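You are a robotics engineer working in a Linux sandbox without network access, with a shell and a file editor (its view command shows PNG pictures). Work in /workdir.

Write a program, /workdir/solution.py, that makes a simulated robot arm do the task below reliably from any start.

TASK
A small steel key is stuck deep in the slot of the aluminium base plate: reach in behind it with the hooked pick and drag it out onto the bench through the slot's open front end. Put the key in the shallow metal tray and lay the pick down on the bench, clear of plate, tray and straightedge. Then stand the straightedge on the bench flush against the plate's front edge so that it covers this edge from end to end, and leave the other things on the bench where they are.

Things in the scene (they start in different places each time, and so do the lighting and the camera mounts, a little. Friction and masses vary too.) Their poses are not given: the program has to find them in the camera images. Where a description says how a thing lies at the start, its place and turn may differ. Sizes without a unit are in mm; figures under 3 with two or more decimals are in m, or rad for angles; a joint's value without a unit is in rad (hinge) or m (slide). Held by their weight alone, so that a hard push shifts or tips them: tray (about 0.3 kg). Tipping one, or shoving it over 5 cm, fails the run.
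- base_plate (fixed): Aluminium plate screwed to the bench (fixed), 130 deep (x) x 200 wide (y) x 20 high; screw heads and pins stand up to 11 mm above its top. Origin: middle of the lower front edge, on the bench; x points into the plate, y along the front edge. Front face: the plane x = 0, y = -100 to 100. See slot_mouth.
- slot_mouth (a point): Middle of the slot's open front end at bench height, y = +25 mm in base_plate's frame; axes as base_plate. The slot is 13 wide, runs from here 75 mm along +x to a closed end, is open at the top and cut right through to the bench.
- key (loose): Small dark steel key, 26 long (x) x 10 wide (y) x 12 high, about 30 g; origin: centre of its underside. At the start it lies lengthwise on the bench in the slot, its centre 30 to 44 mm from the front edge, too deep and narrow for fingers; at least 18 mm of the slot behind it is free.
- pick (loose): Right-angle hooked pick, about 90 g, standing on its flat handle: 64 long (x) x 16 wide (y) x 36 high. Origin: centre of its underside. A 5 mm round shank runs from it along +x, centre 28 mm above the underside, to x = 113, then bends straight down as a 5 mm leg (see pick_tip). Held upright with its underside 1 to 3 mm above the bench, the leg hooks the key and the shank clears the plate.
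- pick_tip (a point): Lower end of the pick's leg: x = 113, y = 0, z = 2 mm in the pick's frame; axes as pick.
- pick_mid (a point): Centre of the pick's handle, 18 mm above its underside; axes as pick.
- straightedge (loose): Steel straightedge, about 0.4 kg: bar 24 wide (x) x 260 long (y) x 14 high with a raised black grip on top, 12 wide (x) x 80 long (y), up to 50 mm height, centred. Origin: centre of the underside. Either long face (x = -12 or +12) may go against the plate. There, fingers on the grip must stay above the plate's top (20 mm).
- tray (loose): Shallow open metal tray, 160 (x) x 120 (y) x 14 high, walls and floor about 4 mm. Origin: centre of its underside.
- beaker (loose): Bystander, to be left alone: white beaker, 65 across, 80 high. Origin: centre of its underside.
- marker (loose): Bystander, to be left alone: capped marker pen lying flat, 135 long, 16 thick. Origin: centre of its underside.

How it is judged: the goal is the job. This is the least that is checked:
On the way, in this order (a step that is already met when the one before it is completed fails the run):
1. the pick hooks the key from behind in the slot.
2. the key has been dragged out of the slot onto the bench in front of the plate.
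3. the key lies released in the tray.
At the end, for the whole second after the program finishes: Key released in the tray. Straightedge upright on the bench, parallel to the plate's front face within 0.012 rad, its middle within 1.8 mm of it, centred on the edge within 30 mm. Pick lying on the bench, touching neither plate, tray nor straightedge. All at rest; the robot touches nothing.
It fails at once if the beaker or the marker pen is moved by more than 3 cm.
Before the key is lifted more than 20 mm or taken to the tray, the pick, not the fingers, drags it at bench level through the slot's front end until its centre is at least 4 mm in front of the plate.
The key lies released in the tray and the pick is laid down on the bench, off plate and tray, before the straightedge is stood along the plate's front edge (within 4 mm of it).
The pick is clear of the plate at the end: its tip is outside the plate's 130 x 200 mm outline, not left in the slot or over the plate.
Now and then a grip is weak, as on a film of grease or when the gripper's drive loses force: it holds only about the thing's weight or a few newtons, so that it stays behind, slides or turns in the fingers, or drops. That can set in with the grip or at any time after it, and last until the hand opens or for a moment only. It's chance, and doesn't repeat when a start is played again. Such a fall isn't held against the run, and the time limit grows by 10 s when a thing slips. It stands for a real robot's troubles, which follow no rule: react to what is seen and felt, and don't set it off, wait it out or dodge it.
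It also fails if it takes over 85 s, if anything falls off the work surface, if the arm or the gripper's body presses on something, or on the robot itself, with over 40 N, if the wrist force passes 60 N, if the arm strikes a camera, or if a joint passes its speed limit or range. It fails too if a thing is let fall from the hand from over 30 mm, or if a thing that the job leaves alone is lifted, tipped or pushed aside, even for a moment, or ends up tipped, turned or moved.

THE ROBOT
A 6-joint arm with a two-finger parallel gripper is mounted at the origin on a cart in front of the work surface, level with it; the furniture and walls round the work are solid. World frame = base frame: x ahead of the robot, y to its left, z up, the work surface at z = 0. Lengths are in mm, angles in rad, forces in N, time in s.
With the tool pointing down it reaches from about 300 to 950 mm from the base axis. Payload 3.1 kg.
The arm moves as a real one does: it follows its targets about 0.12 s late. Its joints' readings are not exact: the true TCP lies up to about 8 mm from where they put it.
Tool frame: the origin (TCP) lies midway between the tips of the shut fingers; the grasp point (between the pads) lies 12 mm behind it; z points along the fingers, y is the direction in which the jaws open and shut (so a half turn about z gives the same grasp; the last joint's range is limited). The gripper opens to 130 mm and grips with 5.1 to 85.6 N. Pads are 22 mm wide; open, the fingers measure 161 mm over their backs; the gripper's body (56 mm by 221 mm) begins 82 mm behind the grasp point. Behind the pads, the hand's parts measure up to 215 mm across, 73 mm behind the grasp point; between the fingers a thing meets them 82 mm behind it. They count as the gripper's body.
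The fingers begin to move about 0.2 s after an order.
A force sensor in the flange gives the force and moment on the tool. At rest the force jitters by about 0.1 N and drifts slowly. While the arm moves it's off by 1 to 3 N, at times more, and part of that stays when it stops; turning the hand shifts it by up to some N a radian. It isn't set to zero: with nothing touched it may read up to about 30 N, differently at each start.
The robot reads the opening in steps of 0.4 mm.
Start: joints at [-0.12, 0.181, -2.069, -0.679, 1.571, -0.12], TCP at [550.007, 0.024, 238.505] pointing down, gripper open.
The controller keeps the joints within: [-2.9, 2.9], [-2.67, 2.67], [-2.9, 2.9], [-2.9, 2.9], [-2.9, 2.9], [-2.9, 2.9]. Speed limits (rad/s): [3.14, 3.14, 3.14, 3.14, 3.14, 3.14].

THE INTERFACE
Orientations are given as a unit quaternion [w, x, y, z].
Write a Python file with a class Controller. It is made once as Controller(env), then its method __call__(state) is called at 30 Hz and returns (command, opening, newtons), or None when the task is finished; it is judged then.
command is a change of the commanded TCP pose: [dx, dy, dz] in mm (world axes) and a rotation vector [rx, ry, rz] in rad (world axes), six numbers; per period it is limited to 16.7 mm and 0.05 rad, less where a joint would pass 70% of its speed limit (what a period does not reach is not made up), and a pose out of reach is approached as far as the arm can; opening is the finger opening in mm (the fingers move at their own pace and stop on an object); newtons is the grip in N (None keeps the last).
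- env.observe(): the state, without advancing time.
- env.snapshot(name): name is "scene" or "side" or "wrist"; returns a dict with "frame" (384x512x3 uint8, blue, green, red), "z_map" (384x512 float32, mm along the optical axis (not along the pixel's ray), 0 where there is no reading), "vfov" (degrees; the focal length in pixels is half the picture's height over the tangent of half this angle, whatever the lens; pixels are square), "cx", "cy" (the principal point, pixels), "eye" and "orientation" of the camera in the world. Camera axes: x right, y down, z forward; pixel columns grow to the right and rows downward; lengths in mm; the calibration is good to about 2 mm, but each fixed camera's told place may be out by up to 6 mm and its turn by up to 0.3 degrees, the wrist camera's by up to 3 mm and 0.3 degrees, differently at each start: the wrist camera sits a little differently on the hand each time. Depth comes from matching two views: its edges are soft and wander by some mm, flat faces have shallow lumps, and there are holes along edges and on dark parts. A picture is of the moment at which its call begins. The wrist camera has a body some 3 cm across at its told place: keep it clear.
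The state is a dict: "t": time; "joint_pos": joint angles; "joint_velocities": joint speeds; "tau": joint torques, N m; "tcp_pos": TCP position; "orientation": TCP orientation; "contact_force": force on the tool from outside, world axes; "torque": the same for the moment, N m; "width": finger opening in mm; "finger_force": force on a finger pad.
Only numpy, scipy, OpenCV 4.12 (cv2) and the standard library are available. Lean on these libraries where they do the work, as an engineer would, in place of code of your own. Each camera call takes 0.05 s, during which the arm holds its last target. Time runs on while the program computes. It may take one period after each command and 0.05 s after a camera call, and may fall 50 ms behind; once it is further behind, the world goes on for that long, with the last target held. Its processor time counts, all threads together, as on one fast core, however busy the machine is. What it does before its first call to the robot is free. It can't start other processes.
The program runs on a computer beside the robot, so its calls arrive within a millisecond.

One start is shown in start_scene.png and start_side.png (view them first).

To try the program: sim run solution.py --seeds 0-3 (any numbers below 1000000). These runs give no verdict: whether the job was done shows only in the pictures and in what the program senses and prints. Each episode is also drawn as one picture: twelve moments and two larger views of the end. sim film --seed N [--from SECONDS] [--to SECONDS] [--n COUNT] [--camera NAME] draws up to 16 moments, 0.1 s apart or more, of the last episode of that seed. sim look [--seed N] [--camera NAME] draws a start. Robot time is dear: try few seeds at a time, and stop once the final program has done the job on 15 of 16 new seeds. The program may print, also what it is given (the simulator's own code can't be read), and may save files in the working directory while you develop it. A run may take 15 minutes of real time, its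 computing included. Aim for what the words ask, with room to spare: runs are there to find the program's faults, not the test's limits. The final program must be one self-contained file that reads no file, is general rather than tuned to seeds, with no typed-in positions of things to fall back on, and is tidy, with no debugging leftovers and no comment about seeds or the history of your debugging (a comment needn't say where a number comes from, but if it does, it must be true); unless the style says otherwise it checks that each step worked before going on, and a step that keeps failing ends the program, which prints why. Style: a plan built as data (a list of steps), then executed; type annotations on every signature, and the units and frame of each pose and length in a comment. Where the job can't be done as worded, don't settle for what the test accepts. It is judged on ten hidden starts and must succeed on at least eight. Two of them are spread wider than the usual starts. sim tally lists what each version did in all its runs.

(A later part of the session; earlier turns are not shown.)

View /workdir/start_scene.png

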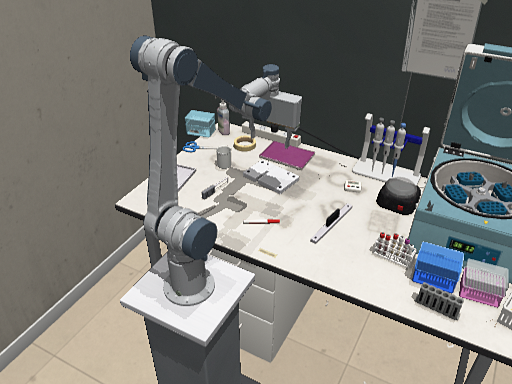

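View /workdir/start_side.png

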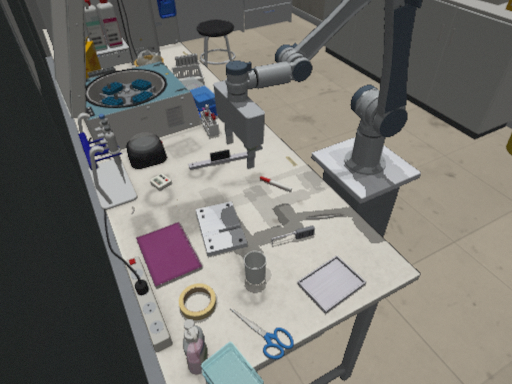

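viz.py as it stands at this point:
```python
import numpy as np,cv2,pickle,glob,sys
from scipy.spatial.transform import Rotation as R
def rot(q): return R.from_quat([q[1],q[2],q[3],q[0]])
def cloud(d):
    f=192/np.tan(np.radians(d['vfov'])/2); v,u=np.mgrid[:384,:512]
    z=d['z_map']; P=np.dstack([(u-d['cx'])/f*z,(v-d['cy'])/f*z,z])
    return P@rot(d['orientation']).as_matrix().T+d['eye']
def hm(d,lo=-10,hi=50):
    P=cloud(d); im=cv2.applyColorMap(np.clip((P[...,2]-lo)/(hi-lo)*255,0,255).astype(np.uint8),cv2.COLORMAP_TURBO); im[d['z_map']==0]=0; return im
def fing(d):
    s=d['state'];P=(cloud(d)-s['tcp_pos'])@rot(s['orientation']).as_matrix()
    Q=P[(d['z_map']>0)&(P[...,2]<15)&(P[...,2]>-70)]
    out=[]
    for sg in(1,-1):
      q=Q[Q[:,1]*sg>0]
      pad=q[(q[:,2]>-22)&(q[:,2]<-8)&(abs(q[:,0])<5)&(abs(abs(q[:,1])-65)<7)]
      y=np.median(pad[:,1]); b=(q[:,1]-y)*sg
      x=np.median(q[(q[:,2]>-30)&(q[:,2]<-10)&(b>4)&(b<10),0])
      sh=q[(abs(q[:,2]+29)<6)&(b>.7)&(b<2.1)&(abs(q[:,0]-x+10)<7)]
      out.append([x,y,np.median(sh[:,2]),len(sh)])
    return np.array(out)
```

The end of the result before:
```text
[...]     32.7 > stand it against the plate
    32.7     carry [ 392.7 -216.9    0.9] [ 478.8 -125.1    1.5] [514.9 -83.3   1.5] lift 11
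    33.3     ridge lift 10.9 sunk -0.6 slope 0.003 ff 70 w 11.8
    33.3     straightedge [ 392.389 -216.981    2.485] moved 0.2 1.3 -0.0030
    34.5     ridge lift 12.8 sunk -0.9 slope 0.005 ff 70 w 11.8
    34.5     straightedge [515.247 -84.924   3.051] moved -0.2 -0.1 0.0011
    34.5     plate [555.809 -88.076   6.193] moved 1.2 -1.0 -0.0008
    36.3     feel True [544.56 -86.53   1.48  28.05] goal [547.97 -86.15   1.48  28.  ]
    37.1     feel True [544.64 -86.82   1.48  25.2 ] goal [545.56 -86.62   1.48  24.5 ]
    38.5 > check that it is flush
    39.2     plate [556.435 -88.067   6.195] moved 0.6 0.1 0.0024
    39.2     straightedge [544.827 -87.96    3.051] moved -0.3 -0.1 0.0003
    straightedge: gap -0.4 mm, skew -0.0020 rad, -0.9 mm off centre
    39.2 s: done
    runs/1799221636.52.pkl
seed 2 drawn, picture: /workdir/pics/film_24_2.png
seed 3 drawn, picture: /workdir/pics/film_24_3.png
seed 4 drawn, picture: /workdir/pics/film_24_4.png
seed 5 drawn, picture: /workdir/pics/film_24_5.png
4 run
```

```bash
cd /workdir; cat > lg2.py <<'E'
from viz import *
rec,log=pickle.load(open(sys.argv[1],'rb')); a,b=map(float,sys.argv[2:4]); k=int(sys.argv[4]) if len(sys.argv)>4 else 1
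np.set_printoptions(suppress=True,linewidth=200)
for l in [l for l in log if a<=l['t']<=b][::k]:
    print('%.2f'%l['t'],l['tcp_pos'].round(1),l['contact_force'].round(1),l['torque'].round(2),round(l['width'],1),round(l['finger_force'],1))
E
python3 lg2.py runs/1799221643.33.pkl 30.6 32 2; echo; python3 lg2.py runs/1799221643.33.pkl 36.4 43 3; echo;  python3 lg2.py runs/1799221633.92.pkl 31.4 38 3; echo; python3 lg2.py runs/1799221634.27.pkl 35.2 37 3
```

View /workdir/pics/film_24_2.png

```text
30.62 [ 532.8 -314.1   21.5] [-8.2  0.6 -2.2] [ 0.04  0.23 -0.04] 27.9 0.0
30.68 [ 532.3 -313.7   21. ] [-8.4  0.6 -2.1] [ 0.02  0.21 -0.06] 27.9 0.0
30.75 [ 532.2 -313.7   20.9] [-8.   0.5 -2.1] [ 0.02  0.21 -0.04] 27.9 0.0
30.82 [ 532.2 -313.6   20.8] [-7.6  0.2 -2.3] [ 0.02  0.21 -0.03] 27.9 0.0
30.88 [ 532.2 -313.6   20.8] [-8.   0.4 -2.4] [ 0.02  0.21 -0.04] 27.9 0.0
30.95 [ 532.3 -313.4   20.7] [-7.8  0.6 -2.1] [ 0.01  0.21 -0.03] 27.9 0.0
31.02 [ 532.4 -313.2   20.7] [-8.3  0.1 -2.7] [ 0.01  0.21 -0.04] 24.8 0.0
31.08 [ 532.3 -313.2   20.7] [-6.3 -0.9 -6.3] [-0.19 -0.05 -0.05] 11.8 70.0
31.15 [ 532.3 -313.2   20.6] [-8.3  0.1 -2.3] [-0.01  0.2  -0.03] 11.8 70.0
31.27 [ 532.3 -313.3   20.7] [-8.1 -0.1 -2.9] [-0.01  0.18 -0.05] 11.8 39.3
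31.34 [ 532.3 -313.3   20.7] [-7.4 -0.4 -3.3] [-0.05  0.12 -0.04] 11.8 8.2
31.41 [ 531.4 -313.    22.1] [-8.5 -2.1 -3.8] [-0.43  0.27 -0.05] 11.8 7.1
31.48 [ 531.2 -312.6   26.2] [-8.9 -0.7 -3.6] [-0.28  0.32 -0.04] 11.8 7.1
31.54 [ 532.4 -313.    30.8] [-8.1 -0.5 -1.8] [-0.07  0.21 -0.05] 11.8 7.1
31.61 [ 533.  -313.1   33. ] [-8.4  0.3 -2.9] [ 0.03  0.2  -0.06] 11.8 7.1
31.68 [ 533.  -313.2   33.7] [-8.9  0.1 -3. ] [ 0.03  0.22 -0.05] 11.8 7.1
31.79 [ 533.2 -313.2   34.1] [-8.5  0.3 -4. ] [ 0.05  0.24 -0.05] 11.8 7.1
31.86 [ 533.4 -313.3   34.2] [-8.6  0.1 -3.5] [ 0.04  0.26 -0.06] 11.8 7.1
31.93 [ 533.6 -313.3   34.4] [-8.9  0.  -3.4] [ 0.05  0.27 -0.03] 11.8 7.1
31.99 [ 533.7 -313.3   34.5] [-8.6 -0.  -3.1] [ 0.06  0.26 -0.05] 11.8 7.1

36.41 [ 532.8 -313.    20.8] [-8.  -0.1 -2.4] [ 0.01  0.21 -0.03] 27.9 0.0
36.51 [ 532.7 -312.9   20.8] [-7.8  0.2 -2.3] [ 0.01  0.2  -0.05] 27.9 0.0
36.61 [ 532.7 -312.9   20.7] [-8.  -0.1 -2.1] [ 0.01  0.21 -0.03] 27.9 0.0
36.71 [ 532.6 -312.9   20.7] [-8.   0.  -2.3] [ 0.01  0.19 -0.04] 17.7 0.0
36.81 [ 532.6 -313.    20.6] [-7.9 -0.2 -2.8] [-0.01  0.15 -0.02] 11.8 70.0
36.91 [ 532.6 -313.    20.7] [-7.7 -0.5 -3. ] [-0.02  0.21 -0.03] 11.8 70.0
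37.01 [ 531.6 -312.2   21.3] [-7.7 -0.2 -7.5] [ 0.01  0.21 -0.05] 11.8 70.0
37.11 [ 531.5 -312.2   26.2] [-8.4  0.2 -6.6] [ 0.03  0.25 -0.03] 11.8 70.0
37.21 [ 532.7 -313.1   29.8] [-7.9  0.6 -5.6] [-0.01  0.18 -0.03] 11.8 70.0
37.36 [ 533.1 -313.4   30.8] [-8.5  0.2 -6.5] [ 0.01  0.2  -0.05] 11.8 70.0
37.46 [ 533.2 -313.6   31.5] [-8.1  0.2 -6.1] [-0.04  0.12 -0.06] 11.8 70.0
37.56 [ 529.4 -313.4   32. ] [-7.3  0.2 -5.9] [-0.01  0.17 -0.05] 11.8 70.0
37.66 [ 519.  -314.9   32. ] [-6.9  0.4 -5.9] [-0.05  0.14 -0.05] 11.8 70.0
37.76 [ 505.6 -315.2   31.9] [-6.  -0.4 -5.7] [-0.03  0.19 -0.04] 11.8 70.0
37.86 [ 494.2 -311.3   31.9] [-8.7 -1.6 -4.8] [-0.02  0.2  -0.05] 11.8 70.0
37.96 [ 487.6 -300.8   31.9] [-7.6 -2.  -6.1] [-0.13  0.24 -0.05] 11.8 70.0
38.06 [ 485.7 -284.    31.9] [-7.5 -3.5 -5.3] [-0.13  0.25 -0.05] 11.8 70.0
38.16 [ 487.9 -262.9   31.9] [-7.2 -2.8 -6. ] [-0.11  0.21 -0.06] 11.8 70.0
38.26 [ 493.1 -239.5   31.9] [-5.9 -2.  -5.8] [-0.07  0.19 -0.07] 11.8 70.0
38.36 [ 500.2 -215.7   31.9] [-4.7 -2.9 -6.1] [-0.09  0.18 -0.06] 11.8 70.0
38.46 [ 508.5 -192.    32. ] [-5.5 -1.4 -5.8] [-0.06  0.15 -0.03] 11.8 70.0
38.56 [ 516.8 -168.4   32. ] [-4.8 -1.8 -6.2] [-0.07  0.12 -0.06] 11.8 70.0
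38.66 [ 526.3 -145.2   32.9] [-4.5 -2.5 -6.5] [-0.08  0.11 -0.06] 11.8 70.0
38.76 [ 536.6 -122.3   33.7] [-4.7 -2.4 -6. ] [-0.07  0.14 -0.05] 11.8 70.0
38.86 [546.9 -99.6  33.8] [-4.8 -3.6 -6.5] [-0.07  0.14 -0.04] 11.8 70.0
38.96 [557.5 -76.9  33.8] [-3.9 -3.4 -5.8] [-0.08  0.14 -0.05] 11.8 70.0
39.06 [568.3 -54.4  33.8] [-3.4 -3.1 -5.4] [-0.06  0.08 -0.05] 11.8 70.0
39.16 [578.2 -31.7  33.9] [-3.1 -1.  -5.8] [ 0.01  0.1  -0.03] 11.8 70.0
39.26 [584.6 -18.5  33.7] [-2.4 -0.5 -6.1] [ 0.08  0.02 -0.04] 11.8 70.0
39.36 [587.1 -13.2  33. ] [-2.7 -1.4 -5.6] [ 0.02  0.06 -0.05] 11.8 70.0
39.46 [587.5 -12.6  32.4] [-2.9 -2.3 -5.7] [-0.05  0.1  -0.04] 11.8 70.0
39.61 [587.6 -14.1  31.7] [-3.  -1.6 -5.8] [-0.03  0.17 -0.05] 11.8 70.0
39.71 [591.2 -15.2  30.7] [-2.6 -1.7 -5.5] [-0.03  0.1  -0.04] 11.8 70.0
39.81 [596.4 -15.4  29. ] [-3.7 -1.7 -6.2] [-0.04  0.09 -0.02] 11.8 70.0
39.91 [602.  -15.8  27.2] [-3.4 -2.1 -5.5] [-0.03  0.09 -0.05] 11.8 70.0
40.01 [607.5 -16.6  25.5] [-2.7 -2.1 -5.3] [-0.04  0.05 -0.05] 11.8 70.0
40.11 [611.1 -17.5  24.5] [-2.9 -2.  -6. ] [-0.05  0.03 -0.02] 11.8 70.0
40.21 [611.8 -18.1  24.2] [-2.9 -2.  -6. ] [-0.03  0.07 -0.03] 11.8 70.0
40.31 [611.9 -18.5  24.2] [-3.1 -1.8 -5.6] [-0.05  0.09 -0.04] 11.8 70.0
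40.41 [612.  -18.6  24.2] [-3.3 -1.9 -5.8] [-0.04  0.09 -0.04] 11.8 70.0
40.51 [612.4 -18.7  24.3] [-3.3 -2.  -5.8] [-0.04  0.1  -0.04] 11.8 70.0
40.61 [612.9 -18.8  24.2] [-2.8 -2.3 -5.4] [-0.05  0.11 -0.03] 11.8 70.0
40.71 [613.5 -18.9  24.2] [-2.9 -1.8 -5.6] [-0.05  0.09 -0.04] 11.8 70.0
40.81 [614.1 -19.   24.2] [-3.3 -1.9 -5.9] [-0.03  0.09 -0.05] 11.8 70.0
40.91 [614.7 -19.1  24.2] [-2.7 -2.2 -6.1] [-0.06  0.08 -0.03] 11.8 70.0
41.01 [615.2 -19.1  24.2] [-4.6 -1.9 -4.5] [-0.02  0.45 -0.03] 11.8 70.0
41.11 [615.2 -19.1  23.9] [-7.5 -1.4 -2.9] [ 0.08  1.07 -0.06] 11.8 70.0
41.21 [615.2 -19.   23.7] [-7.9 -1.2 -3.4] [ 0.13  1.18 -0.05] 11.8 70.0
41.31 [615.3 -19.   23.7] [-11.5  -0.5  -0.1] [ 0.21  1.97 -0.06] 11.8 70.0
41.41 [615.3 -19.1  23.7] [-12.   -0.6   0.1] [ 0.22  2.15 -0.05] 11.8 70.0
41.51 [615.3 -19.   23.7] [-12.4  -0.3   0.3] [ 0.24  2.2  -0.04] 11.8 70.0
41.61 [615.3 -19.   23.5] [-10.8  -0.5  -0.8] [ 0.2   1.88 -0.04] 11.8 70.0
41.71 [615.3 -19.1  22.6] [-8.6 -1.1 -2.6] [ 0.12  1.29 -0.03] 11.8 70.0
41.81 [615.3 -19.1  21.5] [-8.8 -0.7 -1.9] [ 0.15  1.4  -0.02] 11.8 70.0
41.91 [615.3 -19.   20.7] [-13.3  -0.8   2.8] [ 0.25  2.35 -0.02] 11.8 70.0
42.01 [615.4 -19.   20.7] [-20.2   0.5  10.5] [ 0.49  3.93 -0.03] 11.8 70.0
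42.11 [615.4 -19.   20.7] [-20.    0.5   9.5] [ 0.47  3.88 -0.04] 11.8 70.0
42.21 [615.4 -19.   20.7] [-19.    0.2   8.8] [ 0.45  3.72 -0.04] 11.8 70.0
42.31 [616.4 -19.1  21.1] [ 0.2 -2.1 -2.2] [-0.07 -0.19 -0.03] 14.9 0.0
42.41 [617.2 -19.6  21.7] [-2.4 -2.1 -2.7] [-0.06  0.03 -0.03] 26.3 0.0
42.51 [617.2 -20.3  21.8] [-2.2 -2.  -2.2] [-0.05  0.04 -0.03] 27.9 0.0
42.61 [617.3 -20.6  21.9] [-2.5 -2.4 -2.1] [-0.03  0.07 -0.03] 27.9 0.0
42.71 [617.1 -20.7  22.5] [-2.3 -2.1 -3.5] [-0.03  0.08 -0.03] 27.9 0.0
42.81 [615.7 -21.1  29.4] [-2.2 -2.2 -3.5] [-0.04  0.07 -0.04] 27.9 0.0
42.91 [614.5 -21.7  42.4] [-2.9 -1.4 -3.1] [-0.03  0.1  -0.03] 27.9 0.0

31.42 [ 498.3 -378.2   20.9] [-2.  -3.8 -9.8] [ 0.1  -0.16  0.04] 17.7 0.0
31.52 [ 497.3 -379.1   20.8] [ -1.9  -3.6 -10.7] [ 0.15 -0.13  0.05] 11.8 70.0
31.70 [ 497.3 -379.1   20.8] [-2.2 -3.3 -9.3] [ 0.1  -0.14  0.07] 11.8 70.0
31.80 [ 496.4 -378.2   22. ] [ -1.5  -4.3 -14.8] [ 0.07 -0.15  0.02] 11.8 69.9
31.90 [ 495.7 -378.3   31.3] [ -2.5  -3.3 -13.5] [ 0.13 -0.12  0.04] 11.8 69.9
32.00 [ 497.4 -380.4   41.8] [ -2.   -4.  -11.5] [ 0.07 -0.21  0.05] 11.8 69.9
32.10 [ 497.5 -380.7   44.6] [ -2.1  -3.7 -13.1] [ 0.12 -0.16  0.03] 11.8 69.9
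32.25 [ 497.4 -380.8   44.8] [ -2.   -3.8 -13.4] [ 0.1  -0.17  0.04] 11.8 69.9
32.35 [ 497.5 -380.8   45.5] [ -1.3  -4.7 -12.7] [-0.01 -0.3   0.04] 11.8 69.9
32.45 [ 497.3 -374.6   45.9] [ -2.1  -4.7 -12.7] [-0.02 -0.19  0.06] 11.8 69.9
32.55 [ 498.4 -358.7   45.8] [ -2.7  -5.2 -12.3] [-0.07 -0.16  0.06] 11.8 69.9
32.65 [ 500.3 -335.9   45.8] [ -2.9  -4.9 -13.8] [ 0.06 -0.17  0.05] 11.8 69.9
32.75 [ 502.4 -311.2   45.8] [ -2.3  -4.5 -12.5] [ 0.09 -0.16  0.05] 11.8 69.9
32.85 [ 504.8 -285.9   45.8] [ -3.1  -3.4 -12.4] [ 0.07 -0.17  0.06] 11.8 69.9
32.95 [ 507.3 -260.2   45.9] [ -3.2  -3.2 -13.1] [ 0.15 -0.24  0.05] 11.8 69.9
33.05 [ 509.4 -235.3   45.8] [ -2.9  -4.  -13.1] [ 0.06 -0.18  0.05] 11.8 69.9
33.15 [ 511.7 -210.4   45.9] [ -3.   -4.7 -12.2] [ 0.05 -0.18  0.07] 11.8 69.9
33.25 [ 514.1 -185.5   45.9] [ -2.7  -5.3 -13.3] [ 0.05 -0.19  0.07] 11.8 69.9
33.35 [ 516.7 -160.5   45.9] [ -1.9  -3.4 -12.9] [ 0.03 -0.17  0.05] 11.8 69.9
33.45 [ 519.4 -135.7   45.9] [ -3.3  -4.2 -12.2] [ 0.02 -0.18  0.06] 11.8 69.9
33.55 [ 522.4 -110.8   45.9] [ -4.1  -4.1 -12. ] [ 0.01 -0.18  0.05] 11.8 69.9
33.65 [525.8 -86.1  45.9] [ -3.8  -3.5 -12.9] [-0.01 -0.18  0.07] 11.8 69.9
33.75 [529.3 -61.3  45.9] [ -2.8  -4.1 -13.5] [-0.01 -0.2   0.08] 11.8 69.9
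33.85 [534.5 -36.8  47. ] [ -5.2  -3.6 -12.6] [ 0.   -0.18  0.06] 11.8 69.9
33.95 [541.  -16.4  47.6] [ -3.3  -4.  -12.7] [ 0.07 -0.19  0.05] 11.8 69.9
34.05 [546.2  -4.8  47.4] [ -2.9  -2.  -12.2] [ 0.13 -0.21  0.06] 11.8 69.9
34.15 [548.9  -0.8  46.8] [ -3.4  -3.  -12.4] [ 0.05 -0.24  0.07] 11.8 69.9
34.25 [549.3  -0.4  46.2] [ -3.3  -3.8 -12.7] [-0.01 -0.2   0.06] 11.8 69.9
34.35 [549.1  -0.5  43.8] [ -4.7  -3.  -11.7] [-0.03 -0.09  0.06] 11.8 69.9
34.45 [550.3  -0.7  38. ] [ -3.1  -3.5 -12.7] [-0.04 -0.21  0.06] 11.8 69.9
34.55 [550.   -0.9  33.1] [ -3.8  -2.7 -13.4] [-0.02 -0.16  0.06] 11.8 69.9
34.65 [550.   -1.3  32.2] [ -3.3  -3.2 -12.7] [-0.04 -0.18  0.06] 11.8 69.9
34.80 [549.8  -1.5  32.2] [ -3.1  -3.2 -12.3] [-0.03 -0.23  0.09] 11.8 69.9
34.90 [550.7  -2.1  31.1] [ -4.7  -3.4 -12.8] [-0.02 -0.1   0.06] 11.8 69.9
35.00 [556.   -2.2  29.8] [ -4.6  -3.2 -12. ] [-0.02 -0.19  0.06] 11.8 69.9
35.10 [561.9  -1.6  28.1] [ -3.7  -3.3 -12.8] [-0.01 -0.19  0.06] 11.8 69.9
35.20 [567.8  -1.8  26.4] [ -3.8  -2.8 -12.6] [-0.01 -0.19  0.05] 11.8 69.9
35.30 [572.5  -2.3  25.1] [ -3.2  -3.1 -13.1] [-0.01 -0.27  0.06] 11.8 69.9
35.40 [573.8  -2.8  24.7] [ -3.6  -3.3 -12.7] [-0.03 -0.22  0.07] 11.8 69.9
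35.50 [574.   -2.9  24.6] [ -3.5  -3.1 -12.9] [-0.   -0.19  0.06] 11.8 69.9
35.60 [574.   -3.1  24.6] [ -3.6  -3.6 -12.7] [-0.   -0.21  0.06] 11.8 69.9
35.70 [574.3  -3.4  24.7] [ -3.8  -3.2 -12.6] [-0.02 -0.19  0.07] 11.8 69.9
35.80 [574.9  -3.7  24.7] [ -3.4  -3.  -12.9] [ 0.   -0.19  0.06] 11.8 69.9
35.90 [575.4  -4.   24.7] [ -3.4  -3.2 -12.8] [-0.02 -0.19  0.08] 11.8 69.9
36.00 [576.1  -4.1  24.7] [ -3.3  -2.9 -12.6] [-0.   -0.2   0.05] 11.8 69.9
36.10 [576.6  -4.3  24.6] [ -3.4  -2.8 -12.9] [-0.   -0.2   0.06] 11.8 69.9
36.20 [577.2  -4.4  24.7] [ -3.7  -3.  -12.8] [-0.01 -0.2   0.06] 11.8 69.9
36.30 [577.7  -4.5  24.6] [ -5.2  -2.8 -11.9] [ 0.04  0.14 -0.01] 11.8 69.9
36.40 [577.8  -4.5  24.4] [ -8.2  -2.6 -10.3] [ 0.08  0.71 -0.03] 11.8 69.9
36.50 [577.8  -4.5  24.2] [-8.8 -2.4 -9.7] [ 0.12  0.94 -0.04] 11.8 70.0
36.60 [577.8  -4.5  24.2] [-11.2  -1.5  -7.5] [ 0.35  1.5  -0.05] 11.8 70.0
36.70 [577.8  -4.5  24.2] [-12.8  -1.4  -5.4] [ 0.37  1.84 -0.05] 11.8 70.0
36.80 [577.8  -4.5  24.1] [-12.1  -1.4  -7.4] [ 0.36  1.65 -0.05] 11.8 70.0
36.90 [577.8  -4.5  24. ] [-12.   -1.4  -7. ] [ 0.32  1.58 -0.07] 11.8 70.0
37.00 [577.8  -4.6  23.1] [-8.1 -1.6 -9.4] [ 0.19  0.85 -0.05] 11.8 70.0
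37.10 [577.8  -4.6  22.1] [-10.3  -2.   -7.5] [ 0.25  1.35 -0.05] 11.8 70.0
37.20 [577.8  -4.7  21.2] [-16.1  -1.1   1. ] [ 0.42  2.72 -0.06] 11.8 70.0
37.30 [577.9  -4.7  21.2] [-20.2  -1.1   2.3] [ 0.44  3.62 -0.08] 11.8 70.0
37.40 [577.9  -4.7  21.2] [-17.9  -0.6  -0.3] [ 0.4   3.08 -0.08] 11.8 70.0
37.50 [577.8  -4.7  21.1] [-17.3  -1.2  -0.9] [ 0.4   2.98 -0.1 ] 11.8 70.0
37.60 [579.4  -5.3  22.1] [-3.1 -3.6 -8.3] [-0.01 -0.18  0.07] 21.2 0.0
37.70 [579.5  -5.9  22.2] [-3.8 -3.5 -9.3] [-0.01 -0.15  0.05] 27.1 0.0
37.80 [579.5  -6.1  22.2] [-3.5 -3.3 -9.3] [-0.02 -0.14  0.06] 27.9 0.0
37.90 [579.5  -6.2  22.2] [-3.2 -3.2 -9.1] [-0.03 -0.16  0.07] 27.9 0.0
38.00 [579.1  -6.1  24.4] [ -3.2  -3.2 -10.1] [-0.02 -0.2   0.06] 27.9 0.0

35.22 [589.1 -23.6  24.5] [ 0.6 -0.1 -4.6] [-0.01 -0.02 -0.01] 11.8 69.9
35.32 [589.7 -23.7  24.5] [-0.4  0.  -3.6] [ 0.02  0.22 -0.02] 11.8 69.9
35.42 [589.8 -23.8  24.2] [-2.6  0.  -3.1] [ 0.09  0.6  -0.03] 11.8 70.0
35.52 [589.8 -23.8  23.9] [-5.7  0.2 -1.4] [ 0.02  1.32 -0.01] 11.8 70.0
35.62 [589.8 -23.8  23.9] [-4.9  0.2 -2.4] [ 0.05  1.19 -0.01] 11.8 70.0
35.72 [589.9 -23.8  23.9] [-6.2  0.2 -0.8] [ 0.08  1.52 -0.02] 11.8 70.0
35.82 [589.8 -23.8  23.8] [-6.8  0.2 -0.6] [ 0.07  1.63 -0.02] 11.8 70.0
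35.92 [589.9 -23.8  23.8] [-6.8  0.1 -0.4] [ 0.06  1.62 -0.02] 11.8 70.0
36.02 [589.8 -23.8  23.3] [-5.1 -0.1 -1.3] [-0.    1.23 -0.02] 11.8 70.0
36.12 [589.8 -23.9  22.3] [-3.5  0.3 -2.4] [ 0.01  0.87 -0.  ] 11.8 70.0
36.22 [589.9 -24.   21.3] [-6.7  0.1 -0.9] [0.02 1.6  0.01] 11.8 70.0
36.32 [590.  -24.1  21.1] [-15.8   0.2   9. ] [ 0.13  3.59 -0.01] 11.8 70.0
36.42 [589.9 -24.1  21.1] [-14.8   0.9   7.4] [ 0.27  3.39 -0.02] 11.8 70.0
36.52 [589.9 -24.1  21. ] [-14.2   0.9   6.5] [ 0.24  3.23 -0.03] 11.8 70.0
36.62 [591.2 -24.1  21.7] [1.6 0.1 0.1] [-0.01 -0.23  0.01] 14.9 0.0
36.72 [592.2 -24.1  22.5] [0.9 0.  0.2] [-0.01 -0.06 -0.01] 26.3 0.0
36.82 [592.3 -24.3  22.6] [ 1.2 -0.1  1. ] [-0.01 -0.07 -0.01] 27.9 0.0
36.92 [592.2 -24.6  22.5] [ 0.6 -0.2  0.6] [-0.01 -0.03 -0.01] 27.9 0.0
```

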